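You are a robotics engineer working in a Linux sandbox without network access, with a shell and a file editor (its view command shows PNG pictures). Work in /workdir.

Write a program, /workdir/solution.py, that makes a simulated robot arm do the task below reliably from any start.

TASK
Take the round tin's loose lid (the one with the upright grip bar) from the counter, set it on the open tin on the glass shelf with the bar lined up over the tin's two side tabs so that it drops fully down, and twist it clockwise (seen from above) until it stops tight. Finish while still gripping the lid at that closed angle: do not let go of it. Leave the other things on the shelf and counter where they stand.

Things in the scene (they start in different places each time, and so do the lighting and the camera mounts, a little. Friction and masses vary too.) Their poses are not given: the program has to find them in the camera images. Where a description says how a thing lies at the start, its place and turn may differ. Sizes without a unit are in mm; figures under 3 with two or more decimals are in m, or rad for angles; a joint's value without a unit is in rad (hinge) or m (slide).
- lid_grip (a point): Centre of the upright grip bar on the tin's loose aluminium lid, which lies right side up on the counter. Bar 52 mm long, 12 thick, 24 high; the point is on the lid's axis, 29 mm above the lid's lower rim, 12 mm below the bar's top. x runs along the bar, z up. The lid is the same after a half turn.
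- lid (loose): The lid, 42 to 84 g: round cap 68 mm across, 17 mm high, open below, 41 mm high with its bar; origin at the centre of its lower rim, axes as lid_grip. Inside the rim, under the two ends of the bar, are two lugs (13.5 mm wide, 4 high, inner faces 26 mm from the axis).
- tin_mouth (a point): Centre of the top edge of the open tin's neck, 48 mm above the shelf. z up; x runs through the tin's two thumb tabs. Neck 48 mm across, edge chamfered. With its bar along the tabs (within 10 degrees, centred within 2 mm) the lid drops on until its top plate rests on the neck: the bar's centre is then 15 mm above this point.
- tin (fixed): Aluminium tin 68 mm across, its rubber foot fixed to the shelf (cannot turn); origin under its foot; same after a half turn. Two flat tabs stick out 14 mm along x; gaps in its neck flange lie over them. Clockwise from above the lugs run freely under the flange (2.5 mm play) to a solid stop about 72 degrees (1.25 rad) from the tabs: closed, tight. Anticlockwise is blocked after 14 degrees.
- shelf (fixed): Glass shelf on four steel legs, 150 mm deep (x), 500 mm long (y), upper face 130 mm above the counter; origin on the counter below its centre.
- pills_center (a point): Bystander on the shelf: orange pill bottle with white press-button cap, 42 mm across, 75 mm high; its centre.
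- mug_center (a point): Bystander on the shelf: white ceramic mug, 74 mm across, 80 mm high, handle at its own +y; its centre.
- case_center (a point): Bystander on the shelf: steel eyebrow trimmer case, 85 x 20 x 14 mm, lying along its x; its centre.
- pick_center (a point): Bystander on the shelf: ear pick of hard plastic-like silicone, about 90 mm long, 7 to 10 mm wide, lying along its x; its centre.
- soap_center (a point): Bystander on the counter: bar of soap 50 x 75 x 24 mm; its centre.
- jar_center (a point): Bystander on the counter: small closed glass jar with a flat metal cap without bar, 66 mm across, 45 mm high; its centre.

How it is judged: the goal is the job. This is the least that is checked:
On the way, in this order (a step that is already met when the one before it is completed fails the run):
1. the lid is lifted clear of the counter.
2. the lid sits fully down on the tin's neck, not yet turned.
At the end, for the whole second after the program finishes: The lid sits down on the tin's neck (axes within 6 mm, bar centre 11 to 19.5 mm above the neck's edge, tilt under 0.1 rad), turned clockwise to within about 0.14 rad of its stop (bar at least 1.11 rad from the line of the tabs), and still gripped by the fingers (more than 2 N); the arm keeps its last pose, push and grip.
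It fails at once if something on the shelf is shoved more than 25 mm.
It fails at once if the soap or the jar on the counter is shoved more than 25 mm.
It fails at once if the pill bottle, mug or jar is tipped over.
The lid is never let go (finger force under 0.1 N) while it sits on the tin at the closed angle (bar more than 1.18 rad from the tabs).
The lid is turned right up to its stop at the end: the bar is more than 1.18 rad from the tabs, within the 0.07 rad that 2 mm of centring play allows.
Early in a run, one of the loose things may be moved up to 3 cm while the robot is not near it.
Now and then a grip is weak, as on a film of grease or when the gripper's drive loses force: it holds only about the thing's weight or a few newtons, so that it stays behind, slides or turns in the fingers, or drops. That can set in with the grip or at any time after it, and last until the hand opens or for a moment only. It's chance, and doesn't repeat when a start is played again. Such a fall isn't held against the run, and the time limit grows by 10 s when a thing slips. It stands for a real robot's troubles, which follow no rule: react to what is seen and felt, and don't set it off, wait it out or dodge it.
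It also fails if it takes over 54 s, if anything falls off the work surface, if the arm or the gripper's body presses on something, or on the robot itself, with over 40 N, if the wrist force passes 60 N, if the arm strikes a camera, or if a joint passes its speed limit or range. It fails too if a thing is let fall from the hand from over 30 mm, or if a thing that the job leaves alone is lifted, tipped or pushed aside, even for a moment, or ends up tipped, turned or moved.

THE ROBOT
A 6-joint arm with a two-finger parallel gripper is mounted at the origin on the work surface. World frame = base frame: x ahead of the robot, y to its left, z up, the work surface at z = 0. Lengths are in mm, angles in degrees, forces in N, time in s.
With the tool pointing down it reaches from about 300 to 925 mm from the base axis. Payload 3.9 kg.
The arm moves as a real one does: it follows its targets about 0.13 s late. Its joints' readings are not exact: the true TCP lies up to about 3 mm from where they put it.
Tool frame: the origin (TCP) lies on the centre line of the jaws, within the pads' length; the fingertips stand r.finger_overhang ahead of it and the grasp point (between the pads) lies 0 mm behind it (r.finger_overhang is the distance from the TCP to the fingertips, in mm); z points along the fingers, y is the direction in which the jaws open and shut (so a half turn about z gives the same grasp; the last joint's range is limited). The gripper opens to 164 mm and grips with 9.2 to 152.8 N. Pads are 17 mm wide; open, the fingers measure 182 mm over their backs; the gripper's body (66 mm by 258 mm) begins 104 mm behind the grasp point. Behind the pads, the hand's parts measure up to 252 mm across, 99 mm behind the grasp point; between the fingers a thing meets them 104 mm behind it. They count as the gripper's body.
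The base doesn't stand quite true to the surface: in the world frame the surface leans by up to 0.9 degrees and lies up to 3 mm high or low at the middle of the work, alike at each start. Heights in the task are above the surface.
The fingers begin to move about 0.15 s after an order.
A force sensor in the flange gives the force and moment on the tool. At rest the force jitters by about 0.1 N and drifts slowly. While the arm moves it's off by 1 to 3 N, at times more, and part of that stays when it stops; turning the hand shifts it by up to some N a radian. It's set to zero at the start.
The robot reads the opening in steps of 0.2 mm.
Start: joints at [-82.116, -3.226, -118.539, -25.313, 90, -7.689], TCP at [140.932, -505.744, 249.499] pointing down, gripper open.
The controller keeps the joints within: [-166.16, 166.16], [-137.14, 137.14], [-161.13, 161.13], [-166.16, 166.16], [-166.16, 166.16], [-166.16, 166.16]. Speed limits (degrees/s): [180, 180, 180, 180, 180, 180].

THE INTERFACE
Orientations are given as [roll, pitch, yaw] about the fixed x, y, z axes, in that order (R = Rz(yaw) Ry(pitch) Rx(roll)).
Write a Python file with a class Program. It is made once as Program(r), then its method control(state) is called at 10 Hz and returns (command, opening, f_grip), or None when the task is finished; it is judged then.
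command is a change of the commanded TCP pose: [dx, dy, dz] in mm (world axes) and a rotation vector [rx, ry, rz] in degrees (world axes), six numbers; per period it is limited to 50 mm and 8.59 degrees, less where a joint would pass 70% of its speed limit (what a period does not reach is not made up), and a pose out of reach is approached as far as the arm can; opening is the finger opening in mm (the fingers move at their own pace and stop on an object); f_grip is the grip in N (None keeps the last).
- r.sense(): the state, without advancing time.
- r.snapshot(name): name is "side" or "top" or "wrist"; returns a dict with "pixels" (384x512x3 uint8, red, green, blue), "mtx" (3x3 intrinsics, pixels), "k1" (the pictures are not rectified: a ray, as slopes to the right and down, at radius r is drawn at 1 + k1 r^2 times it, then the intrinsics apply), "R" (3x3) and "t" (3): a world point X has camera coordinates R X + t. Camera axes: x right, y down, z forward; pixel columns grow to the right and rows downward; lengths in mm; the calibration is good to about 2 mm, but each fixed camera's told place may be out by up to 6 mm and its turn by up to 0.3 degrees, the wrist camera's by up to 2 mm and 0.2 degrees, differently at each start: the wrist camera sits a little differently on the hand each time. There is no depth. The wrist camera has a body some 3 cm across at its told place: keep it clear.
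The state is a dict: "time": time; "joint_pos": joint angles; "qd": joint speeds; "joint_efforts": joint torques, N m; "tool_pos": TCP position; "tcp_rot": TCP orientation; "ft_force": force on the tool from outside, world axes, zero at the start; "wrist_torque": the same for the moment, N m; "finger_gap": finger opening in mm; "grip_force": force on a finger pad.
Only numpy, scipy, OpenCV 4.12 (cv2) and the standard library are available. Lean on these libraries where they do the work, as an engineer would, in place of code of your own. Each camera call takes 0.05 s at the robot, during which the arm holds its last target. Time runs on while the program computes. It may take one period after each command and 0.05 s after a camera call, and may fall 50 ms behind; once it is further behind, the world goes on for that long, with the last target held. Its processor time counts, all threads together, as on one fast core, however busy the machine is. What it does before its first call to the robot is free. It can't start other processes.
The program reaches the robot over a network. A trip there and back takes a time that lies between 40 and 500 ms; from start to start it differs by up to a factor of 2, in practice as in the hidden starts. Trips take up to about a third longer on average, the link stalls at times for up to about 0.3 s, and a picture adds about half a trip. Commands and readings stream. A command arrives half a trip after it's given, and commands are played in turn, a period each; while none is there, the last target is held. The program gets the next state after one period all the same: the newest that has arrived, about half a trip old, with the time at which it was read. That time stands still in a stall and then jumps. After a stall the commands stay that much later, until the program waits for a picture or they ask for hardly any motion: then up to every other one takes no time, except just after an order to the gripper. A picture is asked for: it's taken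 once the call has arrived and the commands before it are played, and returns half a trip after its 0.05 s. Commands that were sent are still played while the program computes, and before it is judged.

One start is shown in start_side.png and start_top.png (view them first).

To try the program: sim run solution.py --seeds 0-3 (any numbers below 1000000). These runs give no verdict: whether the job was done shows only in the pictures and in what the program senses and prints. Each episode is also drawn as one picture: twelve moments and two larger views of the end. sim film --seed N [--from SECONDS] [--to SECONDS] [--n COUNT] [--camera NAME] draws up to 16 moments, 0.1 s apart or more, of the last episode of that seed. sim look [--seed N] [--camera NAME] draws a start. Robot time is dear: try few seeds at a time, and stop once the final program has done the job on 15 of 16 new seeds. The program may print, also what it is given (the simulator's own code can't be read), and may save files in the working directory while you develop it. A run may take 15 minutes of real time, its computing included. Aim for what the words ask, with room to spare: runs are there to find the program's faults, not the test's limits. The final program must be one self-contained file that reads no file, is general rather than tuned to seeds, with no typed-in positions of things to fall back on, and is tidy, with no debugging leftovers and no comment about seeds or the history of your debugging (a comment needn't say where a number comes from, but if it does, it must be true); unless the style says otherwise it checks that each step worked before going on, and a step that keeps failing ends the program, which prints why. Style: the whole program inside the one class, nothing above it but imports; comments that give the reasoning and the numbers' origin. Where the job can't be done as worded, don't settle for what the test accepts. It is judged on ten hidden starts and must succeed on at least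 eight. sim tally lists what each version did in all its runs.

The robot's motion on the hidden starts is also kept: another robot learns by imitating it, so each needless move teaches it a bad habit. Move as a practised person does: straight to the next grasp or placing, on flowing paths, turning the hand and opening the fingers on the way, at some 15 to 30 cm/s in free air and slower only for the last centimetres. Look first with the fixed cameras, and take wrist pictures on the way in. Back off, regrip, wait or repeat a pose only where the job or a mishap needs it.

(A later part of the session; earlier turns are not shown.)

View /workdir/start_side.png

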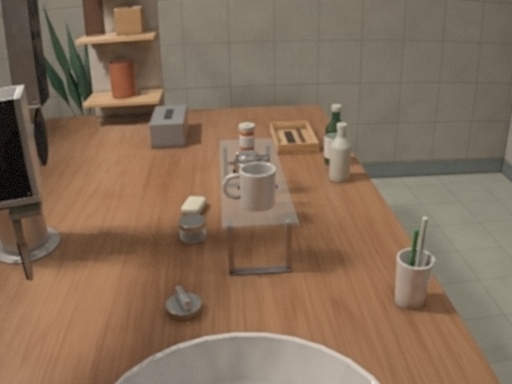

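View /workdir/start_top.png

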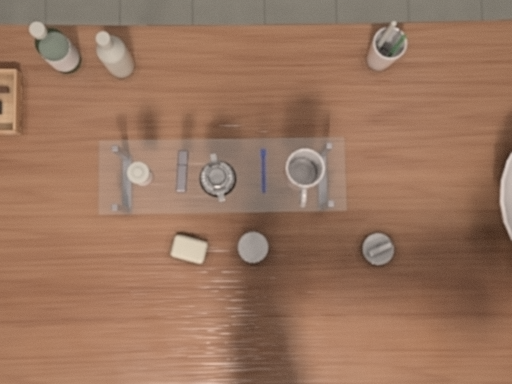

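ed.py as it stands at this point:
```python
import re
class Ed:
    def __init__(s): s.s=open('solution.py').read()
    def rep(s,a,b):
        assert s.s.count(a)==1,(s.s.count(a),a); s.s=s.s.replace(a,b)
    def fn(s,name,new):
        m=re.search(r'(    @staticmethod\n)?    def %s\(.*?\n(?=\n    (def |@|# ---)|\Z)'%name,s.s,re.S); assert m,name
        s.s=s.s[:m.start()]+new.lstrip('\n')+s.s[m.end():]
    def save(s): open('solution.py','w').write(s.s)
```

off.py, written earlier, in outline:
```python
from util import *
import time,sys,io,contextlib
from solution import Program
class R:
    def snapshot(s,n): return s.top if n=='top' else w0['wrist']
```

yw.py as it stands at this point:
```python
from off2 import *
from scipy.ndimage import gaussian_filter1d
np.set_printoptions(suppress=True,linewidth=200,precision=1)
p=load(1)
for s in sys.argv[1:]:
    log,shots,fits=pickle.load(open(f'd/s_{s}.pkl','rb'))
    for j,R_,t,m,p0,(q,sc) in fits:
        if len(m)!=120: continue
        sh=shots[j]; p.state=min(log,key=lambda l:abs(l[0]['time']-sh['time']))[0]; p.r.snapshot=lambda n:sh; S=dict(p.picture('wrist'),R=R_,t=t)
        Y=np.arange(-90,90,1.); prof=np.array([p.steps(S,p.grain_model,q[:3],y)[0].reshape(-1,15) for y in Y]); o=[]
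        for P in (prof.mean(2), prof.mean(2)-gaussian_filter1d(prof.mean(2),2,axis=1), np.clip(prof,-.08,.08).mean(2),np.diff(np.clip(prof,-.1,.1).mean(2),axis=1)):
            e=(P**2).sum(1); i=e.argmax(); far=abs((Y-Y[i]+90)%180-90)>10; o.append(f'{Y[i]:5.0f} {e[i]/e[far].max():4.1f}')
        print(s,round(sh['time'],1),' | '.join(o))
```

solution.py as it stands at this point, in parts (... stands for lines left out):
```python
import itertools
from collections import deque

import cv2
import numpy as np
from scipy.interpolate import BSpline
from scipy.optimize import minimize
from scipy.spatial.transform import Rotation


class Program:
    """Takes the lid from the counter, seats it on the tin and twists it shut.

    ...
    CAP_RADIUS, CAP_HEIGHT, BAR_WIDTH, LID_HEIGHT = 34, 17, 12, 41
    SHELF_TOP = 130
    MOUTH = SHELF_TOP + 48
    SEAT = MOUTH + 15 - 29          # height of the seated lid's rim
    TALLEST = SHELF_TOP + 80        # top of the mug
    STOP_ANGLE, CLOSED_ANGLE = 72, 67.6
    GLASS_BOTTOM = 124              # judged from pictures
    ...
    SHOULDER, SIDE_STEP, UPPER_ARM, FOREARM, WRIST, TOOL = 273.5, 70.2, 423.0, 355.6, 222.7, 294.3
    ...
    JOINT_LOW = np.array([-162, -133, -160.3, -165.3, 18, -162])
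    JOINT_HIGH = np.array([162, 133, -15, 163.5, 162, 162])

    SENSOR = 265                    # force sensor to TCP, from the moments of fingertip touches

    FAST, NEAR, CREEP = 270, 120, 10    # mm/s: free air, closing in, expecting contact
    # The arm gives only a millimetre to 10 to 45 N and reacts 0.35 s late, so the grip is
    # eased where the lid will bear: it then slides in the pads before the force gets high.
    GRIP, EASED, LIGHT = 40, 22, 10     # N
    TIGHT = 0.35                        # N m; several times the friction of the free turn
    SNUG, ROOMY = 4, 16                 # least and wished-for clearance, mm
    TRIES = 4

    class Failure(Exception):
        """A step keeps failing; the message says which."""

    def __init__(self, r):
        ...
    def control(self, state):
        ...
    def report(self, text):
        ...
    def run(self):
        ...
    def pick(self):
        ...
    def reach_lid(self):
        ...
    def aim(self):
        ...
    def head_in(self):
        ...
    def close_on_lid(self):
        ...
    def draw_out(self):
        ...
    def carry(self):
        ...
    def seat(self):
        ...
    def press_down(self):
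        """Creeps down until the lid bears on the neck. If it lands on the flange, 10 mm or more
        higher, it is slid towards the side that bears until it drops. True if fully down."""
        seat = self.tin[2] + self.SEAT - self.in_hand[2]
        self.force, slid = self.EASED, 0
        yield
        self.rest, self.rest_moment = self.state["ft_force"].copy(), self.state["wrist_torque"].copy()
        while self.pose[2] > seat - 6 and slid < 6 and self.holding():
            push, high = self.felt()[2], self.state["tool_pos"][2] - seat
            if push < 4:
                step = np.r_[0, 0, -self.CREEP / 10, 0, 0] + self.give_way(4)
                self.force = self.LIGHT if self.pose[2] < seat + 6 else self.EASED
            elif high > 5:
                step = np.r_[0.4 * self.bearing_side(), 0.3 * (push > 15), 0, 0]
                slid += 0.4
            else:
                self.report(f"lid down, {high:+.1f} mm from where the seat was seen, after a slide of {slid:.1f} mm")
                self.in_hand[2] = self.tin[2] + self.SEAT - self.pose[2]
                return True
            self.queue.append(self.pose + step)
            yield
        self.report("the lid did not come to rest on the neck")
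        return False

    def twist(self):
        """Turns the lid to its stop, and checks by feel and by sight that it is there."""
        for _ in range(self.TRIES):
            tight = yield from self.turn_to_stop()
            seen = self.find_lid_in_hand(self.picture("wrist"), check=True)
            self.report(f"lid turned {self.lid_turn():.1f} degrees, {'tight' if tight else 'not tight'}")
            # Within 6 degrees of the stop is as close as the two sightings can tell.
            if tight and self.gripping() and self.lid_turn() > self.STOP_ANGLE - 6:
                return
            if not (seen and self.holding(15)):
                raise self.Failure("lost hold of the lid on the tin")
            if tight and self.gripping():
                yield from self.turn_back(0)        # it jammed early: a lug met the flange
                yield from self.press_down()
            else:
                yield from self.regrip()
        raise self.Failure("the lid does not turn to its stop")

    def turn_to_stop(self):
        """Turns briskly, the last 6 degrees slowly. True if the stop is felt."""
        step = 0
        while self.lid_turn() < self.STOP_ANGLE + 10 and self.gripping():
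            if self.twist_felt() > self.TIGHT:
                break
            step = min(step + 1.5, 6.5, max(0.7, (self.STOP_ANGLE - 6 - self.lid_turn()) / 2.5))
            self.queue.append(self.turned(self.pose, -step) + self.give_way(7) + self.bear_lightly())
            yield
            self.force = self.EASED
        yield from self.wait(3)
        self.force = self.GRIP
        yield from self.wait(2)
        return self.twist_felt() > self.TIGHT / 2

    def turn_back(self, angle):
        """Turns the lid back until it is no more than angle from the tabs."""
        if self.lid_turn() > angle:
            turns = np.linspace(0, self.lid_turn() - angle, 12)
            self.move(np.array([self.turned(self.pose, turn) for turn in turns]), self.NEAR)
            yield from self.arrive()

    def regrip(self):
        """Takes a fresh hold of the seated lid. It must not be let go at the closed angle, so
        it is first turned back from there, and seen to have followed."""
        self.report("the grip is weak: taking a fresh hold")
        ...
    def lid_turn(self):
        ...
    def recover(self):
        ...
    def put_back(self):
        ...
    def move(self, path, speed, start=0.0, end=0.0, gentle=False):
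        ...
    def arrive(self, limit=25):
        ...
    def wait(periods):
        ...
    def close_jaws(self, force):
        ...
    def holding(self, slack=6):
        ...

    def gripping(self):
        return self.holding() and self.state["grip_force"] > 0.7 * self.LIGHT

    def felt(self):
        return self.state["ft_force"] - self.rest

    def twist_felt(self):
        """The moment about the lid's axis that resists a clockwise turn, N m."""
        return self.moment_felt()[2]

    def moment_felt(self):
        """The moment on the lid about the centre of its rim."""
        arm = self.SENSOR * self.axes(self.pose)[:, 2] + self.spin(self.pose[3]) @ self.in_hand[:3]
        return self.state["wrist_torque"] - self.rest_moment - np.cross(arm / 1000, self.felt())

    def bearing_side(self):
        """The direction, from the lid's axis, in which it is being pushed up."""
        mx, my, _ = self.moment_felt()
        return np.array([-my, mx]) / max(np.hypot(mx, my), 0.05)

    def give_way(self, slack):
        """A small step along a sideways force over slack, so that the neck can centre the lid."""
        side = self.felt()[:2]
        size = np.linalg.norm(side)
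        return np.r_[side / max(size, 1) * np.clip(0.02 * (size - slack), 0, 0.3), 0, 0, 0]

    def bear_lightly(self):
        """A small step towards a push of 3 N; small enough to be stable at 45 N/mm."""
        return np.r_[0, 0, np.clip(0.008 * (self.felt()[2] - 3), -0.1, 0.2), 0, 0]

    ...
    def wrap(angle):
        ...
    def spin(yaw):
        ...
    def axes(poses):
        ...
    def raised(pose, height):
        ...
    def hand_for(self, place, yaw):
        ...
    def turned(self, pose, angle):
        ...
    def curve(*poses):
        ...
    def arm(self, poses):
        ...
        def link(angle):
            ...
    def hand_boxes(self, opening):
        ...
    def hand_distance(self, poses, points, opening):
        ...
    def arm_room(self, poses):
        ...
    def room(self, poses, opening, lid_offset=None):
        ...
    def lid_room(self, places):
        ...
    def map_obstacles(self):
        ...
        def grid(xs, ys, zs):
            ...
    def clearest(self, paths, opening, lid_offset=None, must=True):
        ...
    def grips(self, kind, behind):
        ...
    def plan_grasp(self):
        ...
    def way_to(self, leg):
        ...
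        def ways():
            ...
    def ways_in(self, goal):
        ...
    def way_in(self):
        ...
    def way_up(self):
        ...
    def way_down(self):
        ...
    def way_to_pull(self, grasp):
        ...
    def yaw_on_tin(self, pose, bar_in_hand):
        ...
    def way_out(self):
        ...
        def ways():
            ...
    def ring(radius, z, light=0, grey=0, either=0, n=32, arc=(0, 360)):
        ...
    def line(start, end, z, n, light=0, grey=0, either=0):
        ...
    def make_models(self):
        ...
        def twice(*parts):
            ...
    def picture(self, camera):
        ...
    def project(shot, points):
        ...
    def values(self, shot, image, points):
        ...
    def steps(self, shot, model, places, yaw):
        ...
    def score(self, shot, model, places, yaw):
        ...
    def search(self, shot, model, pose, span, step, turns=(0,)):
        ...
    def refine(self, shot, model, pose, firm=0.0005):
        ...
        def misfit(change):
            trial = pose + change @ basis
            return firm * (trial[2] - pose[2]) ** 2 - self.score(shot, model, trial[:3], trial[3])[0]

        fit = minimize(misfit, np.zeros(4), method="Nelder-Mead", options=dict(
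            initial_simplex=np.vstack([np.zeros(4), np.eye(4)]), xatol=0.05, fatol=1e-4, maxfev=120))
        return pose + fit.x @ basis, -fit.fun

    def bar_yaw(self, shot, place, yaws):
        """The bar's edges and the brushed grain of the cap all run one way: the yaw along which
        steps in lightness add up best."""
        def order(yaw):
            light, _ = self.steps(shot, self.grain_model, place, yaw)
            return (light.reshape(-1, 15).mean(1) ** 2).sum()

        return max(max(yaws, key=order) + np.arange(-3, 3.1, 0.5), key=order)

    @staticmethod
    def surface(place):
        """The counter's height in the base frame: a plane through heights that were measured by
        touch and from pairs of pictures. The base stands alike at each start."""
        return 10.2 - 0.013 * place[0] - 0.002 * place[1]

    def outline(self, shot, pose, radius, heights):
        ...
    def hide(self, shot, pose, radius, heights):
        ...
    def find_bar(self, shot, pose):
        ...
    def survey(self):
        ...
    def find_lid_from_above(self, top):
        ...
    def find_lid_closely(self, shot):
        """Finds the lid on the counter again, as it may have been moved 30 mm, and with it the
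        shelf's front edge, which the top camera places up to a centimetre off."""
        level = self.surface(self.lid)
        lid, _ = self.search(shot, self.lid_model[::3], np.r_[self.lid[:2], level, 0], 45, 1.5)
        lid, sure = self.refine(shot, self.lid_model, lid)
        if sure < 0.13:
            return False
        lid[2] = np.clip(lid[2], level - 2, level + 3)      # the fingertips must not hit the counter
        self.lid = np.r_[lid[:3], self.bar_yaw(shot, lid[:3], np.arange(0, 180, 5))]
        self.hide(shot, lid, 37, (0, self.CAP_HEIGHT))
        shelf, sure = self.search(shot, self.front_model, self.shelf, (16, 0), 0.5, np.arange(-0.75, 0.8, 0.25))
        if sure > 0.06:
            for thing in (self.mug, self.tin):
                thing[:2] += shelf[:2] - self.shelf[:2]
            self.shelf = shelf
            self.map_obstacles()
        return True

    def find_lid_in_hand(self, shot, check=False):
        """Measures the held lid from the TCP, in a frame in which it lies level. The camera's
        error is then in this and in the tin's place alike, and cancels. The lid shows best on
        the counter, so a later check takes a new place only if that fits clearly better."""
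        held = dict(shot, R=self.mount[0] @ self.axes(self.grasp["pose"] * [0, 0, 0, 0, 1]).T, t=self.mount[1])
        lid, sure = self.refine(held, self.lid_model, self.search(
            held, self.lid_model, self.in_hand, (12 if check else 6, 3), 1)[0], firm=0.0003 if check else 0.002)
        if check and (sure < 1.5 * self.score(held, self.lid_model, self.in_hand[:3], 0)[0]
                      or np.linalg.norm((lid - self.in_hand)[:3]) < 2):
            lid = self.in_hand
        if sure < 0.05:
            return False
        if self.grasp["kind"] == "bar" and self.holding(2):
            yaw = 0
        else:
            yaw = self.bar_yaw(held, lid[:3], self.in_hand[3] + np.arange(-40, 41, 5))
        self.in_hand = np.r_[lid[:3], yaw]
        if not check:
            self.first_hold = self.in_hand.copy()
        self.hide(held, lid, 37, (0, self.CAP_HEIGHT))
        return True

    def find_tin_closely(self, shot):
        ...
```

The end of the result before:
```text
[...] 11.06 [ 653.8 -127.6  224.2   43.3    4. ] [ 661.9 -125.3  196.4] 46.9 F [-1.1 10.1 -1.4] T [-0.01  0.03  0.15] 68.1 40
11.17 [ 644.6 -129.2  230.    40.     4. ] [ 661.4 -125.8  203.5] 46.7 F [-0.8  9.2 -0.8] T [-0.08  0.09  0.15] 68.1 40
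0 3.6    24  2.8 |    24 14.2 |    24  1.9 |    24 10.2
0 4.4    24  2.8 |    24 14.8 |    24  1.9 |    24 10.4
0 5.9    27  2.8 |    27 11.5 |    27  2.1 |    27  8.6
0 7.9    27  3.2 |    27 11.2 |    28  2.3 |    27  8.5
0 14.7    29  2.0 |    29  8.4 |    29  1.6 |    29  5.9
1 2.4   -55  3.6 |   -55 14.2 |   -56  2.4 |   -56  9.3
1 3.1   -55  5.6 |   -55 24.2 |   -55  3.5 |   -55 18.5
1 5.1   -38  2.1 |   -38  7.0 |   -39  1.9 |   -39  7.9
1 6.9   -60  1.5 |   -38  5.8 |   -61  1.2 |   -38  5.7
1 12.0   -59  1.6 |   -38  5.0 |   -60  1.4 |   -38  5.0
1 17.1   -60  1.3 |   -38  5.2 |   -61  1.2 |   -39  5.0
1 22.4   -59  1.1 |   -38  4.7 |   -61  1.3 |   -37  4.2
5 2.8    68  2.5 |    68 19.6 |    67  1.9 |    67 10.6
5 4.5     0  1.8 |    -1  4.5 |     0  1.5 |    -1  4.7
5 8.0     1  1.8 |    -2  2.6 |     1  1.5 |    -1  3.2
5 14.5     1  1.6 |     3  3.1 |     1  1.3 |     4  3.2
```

```bash
cd /workdir; python3 - <<'E'
from ed import Ed
e=Ed()
e.rep("from scipy.optimize","from scipy.ndimage import gaussian_filter1d\nfrom scipy.optimize")
e.fn('bar_yaw','''
    def bar_yaw(self, shot, place, yaws):
        """The bar's edges and the brushed grain of the cap all run one way: the yaw along which
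        fine steps in lightness add up best. Broad steps, such as shadows, are filtered out."""
        def order(yaw):
            lines = self.steps(shot, self.grain_model, place, yaw)[0].reshape(-1, 15).mean(1)
            return ((lines - gaussian_filter1d(lines, 2)) ** 2).sum()

        return max(max(yaws, key=order) + np.arange(-2, 2.1, 0.5), key=order)
''')
e.rep("np.arange(0, 180, 5))]","np.arange(0, 180, 3))]")
e.rep("np.arange(-40, 41, 5)","np.arange(-45, 46, 3)")
e.rep('''                self.in_hand[2] = self.tin[2] + self.SEAT - self.pose[2]
''','''                self.tin[2] += high
                self.queue.append(self.raised(self.pose, 1.5))      # half of the overshoot
                yield
''')
e.fn('twist','''
    def twist(self):
        """Turns the lid to its stop, and checks by feel and by sight that it is there."""
        for _ in range(self.TRIES):
            tight = (yield from self.turn_to_stop()) and self.gripping()
            seen = self.find_lid_in_hand(self.picture("wrist"), check=True)
            self.report(f"lid turned {self.lid_turn():.1f} degrees, {'tight' if tight else 'not tight'}")
            if tight and self.lid_turn() > self.STOP_ANGLE - 2:
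                return
            if not (seen and self.holding(15)):
                raise self.Failure("lost hold of the lid on the tin")
            if not tight:
                yield from self.regrip()
            elif self.lid_turn() < self.STOP_ANGLE - 12:
                yield from self.turn_back(0)        # it jammed early: a lug met the flange
                yield from self.press_down()
        raise self.Failure("the lid does not turn to its stop")
''')
e.fn('turn_to_stop','''
    def turn_to_stop(self):
        """Turns briskly, the last 5 degrees slowly. True if it ends against a resistance. One
        lug may touch 4 degrees early, so a touch ends the turn only past the stop's angle."""
        step, free = 0, self.state["wrist_torque"][2]
        while self.gripping() and self.lid_turn() < self.STOP_ANGLE + 10:
            # The sensor's zero wanders as the hand turns, so it is followed up to near the stop.
            if self.lid_turn() < self.STOP_ANGLE - 4:
                free += 0.3 * (self.state["wrist_torque"][2] - free)
            resistance = self.state["wrist_torque"][2] - free
            if resistance > (self.TIGHT if self.lid_turn() > self.STOP_ANGLE + 1 else 4 * self.TIGHT):
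                break
            step = min(step + 1.5, 6.5, max(0.8, (self.STOP_ANGLE - 5 - self.lid_turn()) / 2.5))
            self.queue.append(self.turned(self.pose, -step) + self.give_way(8) + self.bear_lightly())
            yield
            self.force = self.EASED
        yield
        self.force = self.GRIP
        yield from self.wait(3)
        return self.state["wrist_torque"][2] - free > self.TIGHT / 2
''')
i=e.s.index("    def twist_felt"); j=e.s.index("    def give_way")
e.s=e.s[:i]+'''    def bearing_side(self):
        """The direction, from the lid's axis, in which it is being pushed up."""
        arm = self.SENSOR * self.axes(self.pose)[:, 2] + self.spin(self.pose[3]) @ self.in_hand[:3]
        mx, my, _ = self.state["wrist_torque"] - self.rest_moment - np.cross(arm / 1000, self.felt())
        return np.array([-my, mx]) / max(np.hypot(mx, my), 0.05)

'''+e.s[j:]
e.rep("0.008 * (self.felt()","0.01 * (self.felt()")
e.rep("TIGHT = 0.35                        # N m; several times","TIGHT = 0.3                         # N m; three times")
e.save()
E
cat > dbg.py <<'E'
import off,sys,numpy as np
from solution import Program
np.set_printoptions(suppress=True,linewidth=200,precision=0)
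o=Program.clearest
def c(s,paths,op,lo=None,must=True):
    paths=list(paths)
    try: return o(s,paths,op,lo,must)
    except s.Failure:
        print('start',paths[0][0],'end',paths[0][-1],s.shelf)
        for k,p in enumerate(paths):
            r=s.room(p,op,lo); b=np.where(r<2)[0]
            if len(b)<14 and len(b): i=b[0]; print(k,r[0].round(),r[-1].round(),b[0],len(b),p[i],s.arm(p[i:i+1])[0][0],'arm',s.arm_room(p[i:i+1]),'hand',s.hand_distance(p[i:i+1],s.obstacles,op))
        raise
Program.clearest=c
for s in sys.argv[1:]: off.go(int(s))
E
python3 dbg.py 7 62 66 | cut -c1-200
```

```text
start [ 513. -196.   21.  -94.   -8.] end [500. 140. 244. -57.  -8.] [559.  93.   3.  -4.]
8 23.0 14.0 30 10 [ 514. -189.  150.  -93.   -8.] [ -31.    9. -122.  -37.   97.   61.] arm [79.] hand [25.]
9 23.0 14.0 36 9 [ 517. -169.  186.  -91.   -4.] [ -27.    5. -121.  -34.   93.   63.] arm [77.] hand [23.]
10 23.0 14.0 37 8 [ 517. -164.  192.  -90.   -1.] [ -26.    4. -122.  -35.   91.   64.] arm [76.] hand [19.]
11 23.0 14.0 37 8 [ 517. -164.  192.  -90.    1.] [ -24.    4. -123.  -37.   89.   66.] arm [76.] hand [18.]
16 23.0 14.0 29 13 [ 503. -190.  144.  -90.   -8.] [ -32.    9. -124.  -38.   97.   58.] arm [78.] hand [23.]
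17 23.0 14.0 30 11 [ 503. -186.  150.  -89.   -3.] [ -30.    8. -125.  -41.   93.   60.] arm [76.] hand [21.]
18 23.0 14.0 30 11 [ 503. -186.  150.  -89.   -0.] [ -28.    7. -127.  -44.   90.   61.] arm [75.] hand [21.]
19 23.0 14.0 30 11 [ 503. -186.  150.  -89.    3.] [ -27.    7. -128.  -47.   88.   63.] arm [74.] hand [22.]
20 23.0 14.0 40 5 [ 511. -168.  208.  -88.   -8.] [ -29.    3. -118.  -26.   97.   58.] arm [78.] hand [21.]
21 23.0 14.0 40 5 [ 511. -168.  208.  -88.   -4.] [ -28.    2. -119.  -29.   94.   60.] arm [77.] hand [21.]
22 23.0 14.0 40 5 [ 511. -168.  208.  -88.   -2.] [ -27.    2. -120.  -31.   92.   61.] arm [76.] hand [21.]
23 23.0 14.0 40 5 [ 511. -168.  208.  -88.    0.] [ -25.    2. -122.  -33.   90.   63.] arm [75.] hand [21.]
26 23.0 14.0 30 13 [ 493. -183.  150.  -86.   -0.] [ -28.    6. -128.  -44.   90.   58.] arm [74.] hand [16.]
27 23.0 14.0 30 13 [ 493. -183.  150.  -86.    3.] [ -27.    6. -130.  -47.   88.   59.] arm [73.] hand [16.]
28 23.0 14.0 38 7 [ 497. -166.  197.  -85.   -8.] [ -30.    2. -120.  -28.   97.   54.] arm [79.] hand [17.]
29 23.0 14.0 38 7 [ 497. -166.  197.  -85.   -4.] [ -28.    1. -122.  -31.   93.   56.] arm [76.] hand [17.]
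30 23.0 14.0 39 6 [ 498. -158.  203.  -84.   -2.] [ -26.    0. -123.  -32.   91.   58.] arm [75.] hand [9.]
31 23.0 14.0 39 6 [ 498. -158.  203.  -84.    1.] [ -25.    0. -124.  -35.   89.   59.] arm [74.] hand [9.]
32 23.0 14.0 42 3 [ 507. -168.  219.  -86.   -8.] [ -30.    2. -117.  -24.   97.   56.] arm [78.] hand [19.]
33 23.0 14.0 42 3 [ 507. -168.  219.  -86.   -5.] [ -28.    1. -118.  -27.   94.   58.] arm [77.] hand [19.]
34 23.0 14.0 43 2 [ 508. -157.  223.  -85.   -3.] [ -26.   -0. -119.  -28.   93.   59.] arm [76.] hand [8.]
35 23.0 14.0 43 2 [ 508. -157.  223.  -85.   -1.] [ -25.   -0. -120.  -29.   91.   60.] arm [75.] hand [8.]
36 23.0 14.0 37 8 [ 483. -163.  192.  -81.   -8.] [ -30.    1. -122.  -28.   96.   50.] arm [80.] hand [12.]
37 23.0 14.0 37 8 [ 483. -163.  192.  -81.   -4.] [ -28.   -0. -125.  -32.   93.   52.] arm [77.] hand [13.]
38 23.0 14.0 37 8 [ 483. -163.  192.  -81.   -1.] [ -27.   -0. -126.  -35.   91.   53.] arm [76.] hand [14.]
39 23.0 14.0 37 8 [ 483. -163.  192.  -81.    1.] [ -26.   -1. -128.  -38.   89.   55.] arm [74.] hand [13.]
40 23.0 14.0 41 4 [ 493. -163.  214.  -82.   -8.] [ -30.    0. -119.  -24.   96.   52.] arm [79.] hand [15.]
41 23.0 14.0 41 4 [ 493. -163.  214.  -82.   -5.] [ -28.   -1. -121.  -28.   94.   54.] arm [77.] hand [15.]
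42 23.0 14.0 41 4 [ 493. -163.  214.  -82.   -2.] [ -27.   -1. -122.  -30.   92.   55.] arm [76.] hand [15.]
43 23.0 14.0 41 4 [ 493. -163.  214.  -82.   -0.] [ -26.   -1. -123.  -32.   90.   56.] arm [74.] hand [15.]
44 23.0 14.0 44 1 [ 504. -163.  228.  -84.   -8.] [ -29.    0. -116.  -22.   97.   55.] arm [79.] hand [13.]
45 23.0 14.0 44 1 [ 504. -163.  228.  -84.   -5.] [ -28.   -0. -118.  -25.   94.   56.] arm [77.] hand [13.]
46 23.0 14.0 44 1 [ 504. -163.  228.  -84.   -3.] [ -27.   -1. -119.  -26.   93.   57.] arm [76.] hand [13.]
47 23.0 14.0 44 1 [ 504. -163.  228.  -84.   -2.] [ -26.   -1. -120.  -28.   91.   58.] arm [75.] hand [13.]
7 lid [ 513. -196.    4.   16.] depth 47 y -291 ncl 123 cap [-94.  -8.] room 23 FAIL there is no clear way for the arm ['way_out', 'c', 'clearest'] [0. 0. 0. 0.]
start [ 141. -506.  249.  -74.    0.] end [308.  12. 264.  -2.   0.] [527.   6.   3.  -2.]
62 lid [478.  12.   4. 140.] depth 26 y 4 ncl 182 FAIL there is no clear way for the arm ['way_to', 'c', 'clearest'] [0. 0.]
start [495. -81.  22.   2.  27.] end [480.  28. 246.  36.  27.] [553.  49.   3.   2.]
13 6.0 14.0 22 9 [466. -72. 105.   5.  13.] [ -21.   12. -153.  -87.   96.  -26.] arm [82.] hand [10.]
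14 6.0 14.0 22 9 [466. -72. 105.   5.   4.] [ -18.    7. -144.  -65.   92.  -24.] arm [123.] hand [2.]
17 6.0 14.0 22 9 [468. -77. 105.   4.  13.] [ -21.   12. -152.  -87.   96.  -25.] arm [85.] hand [9.]
18 6.0 14.0 19 10 [472. -79.  89.   3.   7.] [ -20.   12. -147.  -75.   93.  -23.] arm [117.] hand [2.]
25 6.0 14.0 12 2 [470. -80.  58.   3.  20.] [ -24.   37. -158. -123.   99.  -25.] arm [62.] hand [21.]
26 6.0 14.0 12 2 [470. -80.  58.   3.  15.] [ -22.   28. -155. -107.   96.  -24.] arm [80.] hand [17.]
27 6.0 14.0 12 2 [470. -80.  58.   3.  10.] [ -21.   22. -151.  -93.   94.  -23.] arm [101.] hand [12.]
29 6.0 14.0 13 1 [467. -81.  62.   3.  19.] [ -24.   35. -158. -120.   98.  -25.] arm [62.] hand [21.]
30 6.0 14.0 12 2 [470. -81.  58.   2.  15.] [ -22.   28. -155. -107.   96.  -24.] arm [81.] hand [17.]
31 6.0 14.0 12 2 [470. -81.  58.   2.  10.] [ -21.   22. -151.  -93.   94.  -23.] arm [101.] hand [12.]
33 6.0 14.0 13 1 [468. -82.  62.   2.  19.] [ -24.   35. -158. -120.   98.  -25.] arm [63.] hand [22.]
34 6.0 14.0 12 2 [471. -82.  58.   2.  15.] [ -22.   29. -155. -107.   96.  -24.] arm [81.] hand [17.]
35 6.0 14.0 12 2 [471. -82.  58.   2.  10.] [ -21.   22. -151.  -92.   94.  -23.] arm [102.] hand [11.]
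37 6.0 14.0 10 9 [466. -82.  51.   3.  21.] [ -24.   44. -159. -132.   99.  -25.] arm [53.] hand [16.]
38 6.0 14.0 9 5 [470. -82.  47.   2.  19.] [ -23.   39. -157. -123.   98.  -25.] arm [66.] hand [18.]
39 6.0 14.0 9 5 [470. -82.  47.   2.  15.] [ -22.   33. -155. -112.   96.  -24.] arm [79.] hand [19.]
41 6.0 14.0 10 6 [466. -82.  51.   2.  21.] [ -24.   44. -159. -132.   99.  -25.] arm [53.] hand [16.]
42 6.0 14.0 10 4 [466. -82.  51.   2.  17.] [ -23.   35. -157. -118.   97.  -25.] arm [67.] hand [16.]
43 6.0 14.0 9 5 [470. -82.  47.   2.  15.] [ -22.   33. -155. -112.   96.  -24.] arm [79.] hand [19.]
45 6.0 14.0 10 4 [467. -83.  51.   2.  21.] [ -24.   44. -159. -132.   99.  -25.] arm [53.] hand [17.]
46 6.0 14.0 10 4 [467. -83.  51.   2.  17.] [ -23.   35. -157. -118.   97.  -24.] arm [68.] hand [17.]
47 6.0 14.0 9 5 [470. -82.  47.   2.  15.] [ -22.   33. -155. -112.   96.  -24.] arm [80.] hand [19.]
66 lid [520. -80.   4. 136.] depth 37 y -128 ncl 198 EDGE [ 2. 26.] back 29 room 8 pull 27.5 cap [ 2. 27.] room 6 FAIL there is no clear way for the arm ['way_out', 'c', 'clearest'] [0. 0. 0. 0. 0.]
```

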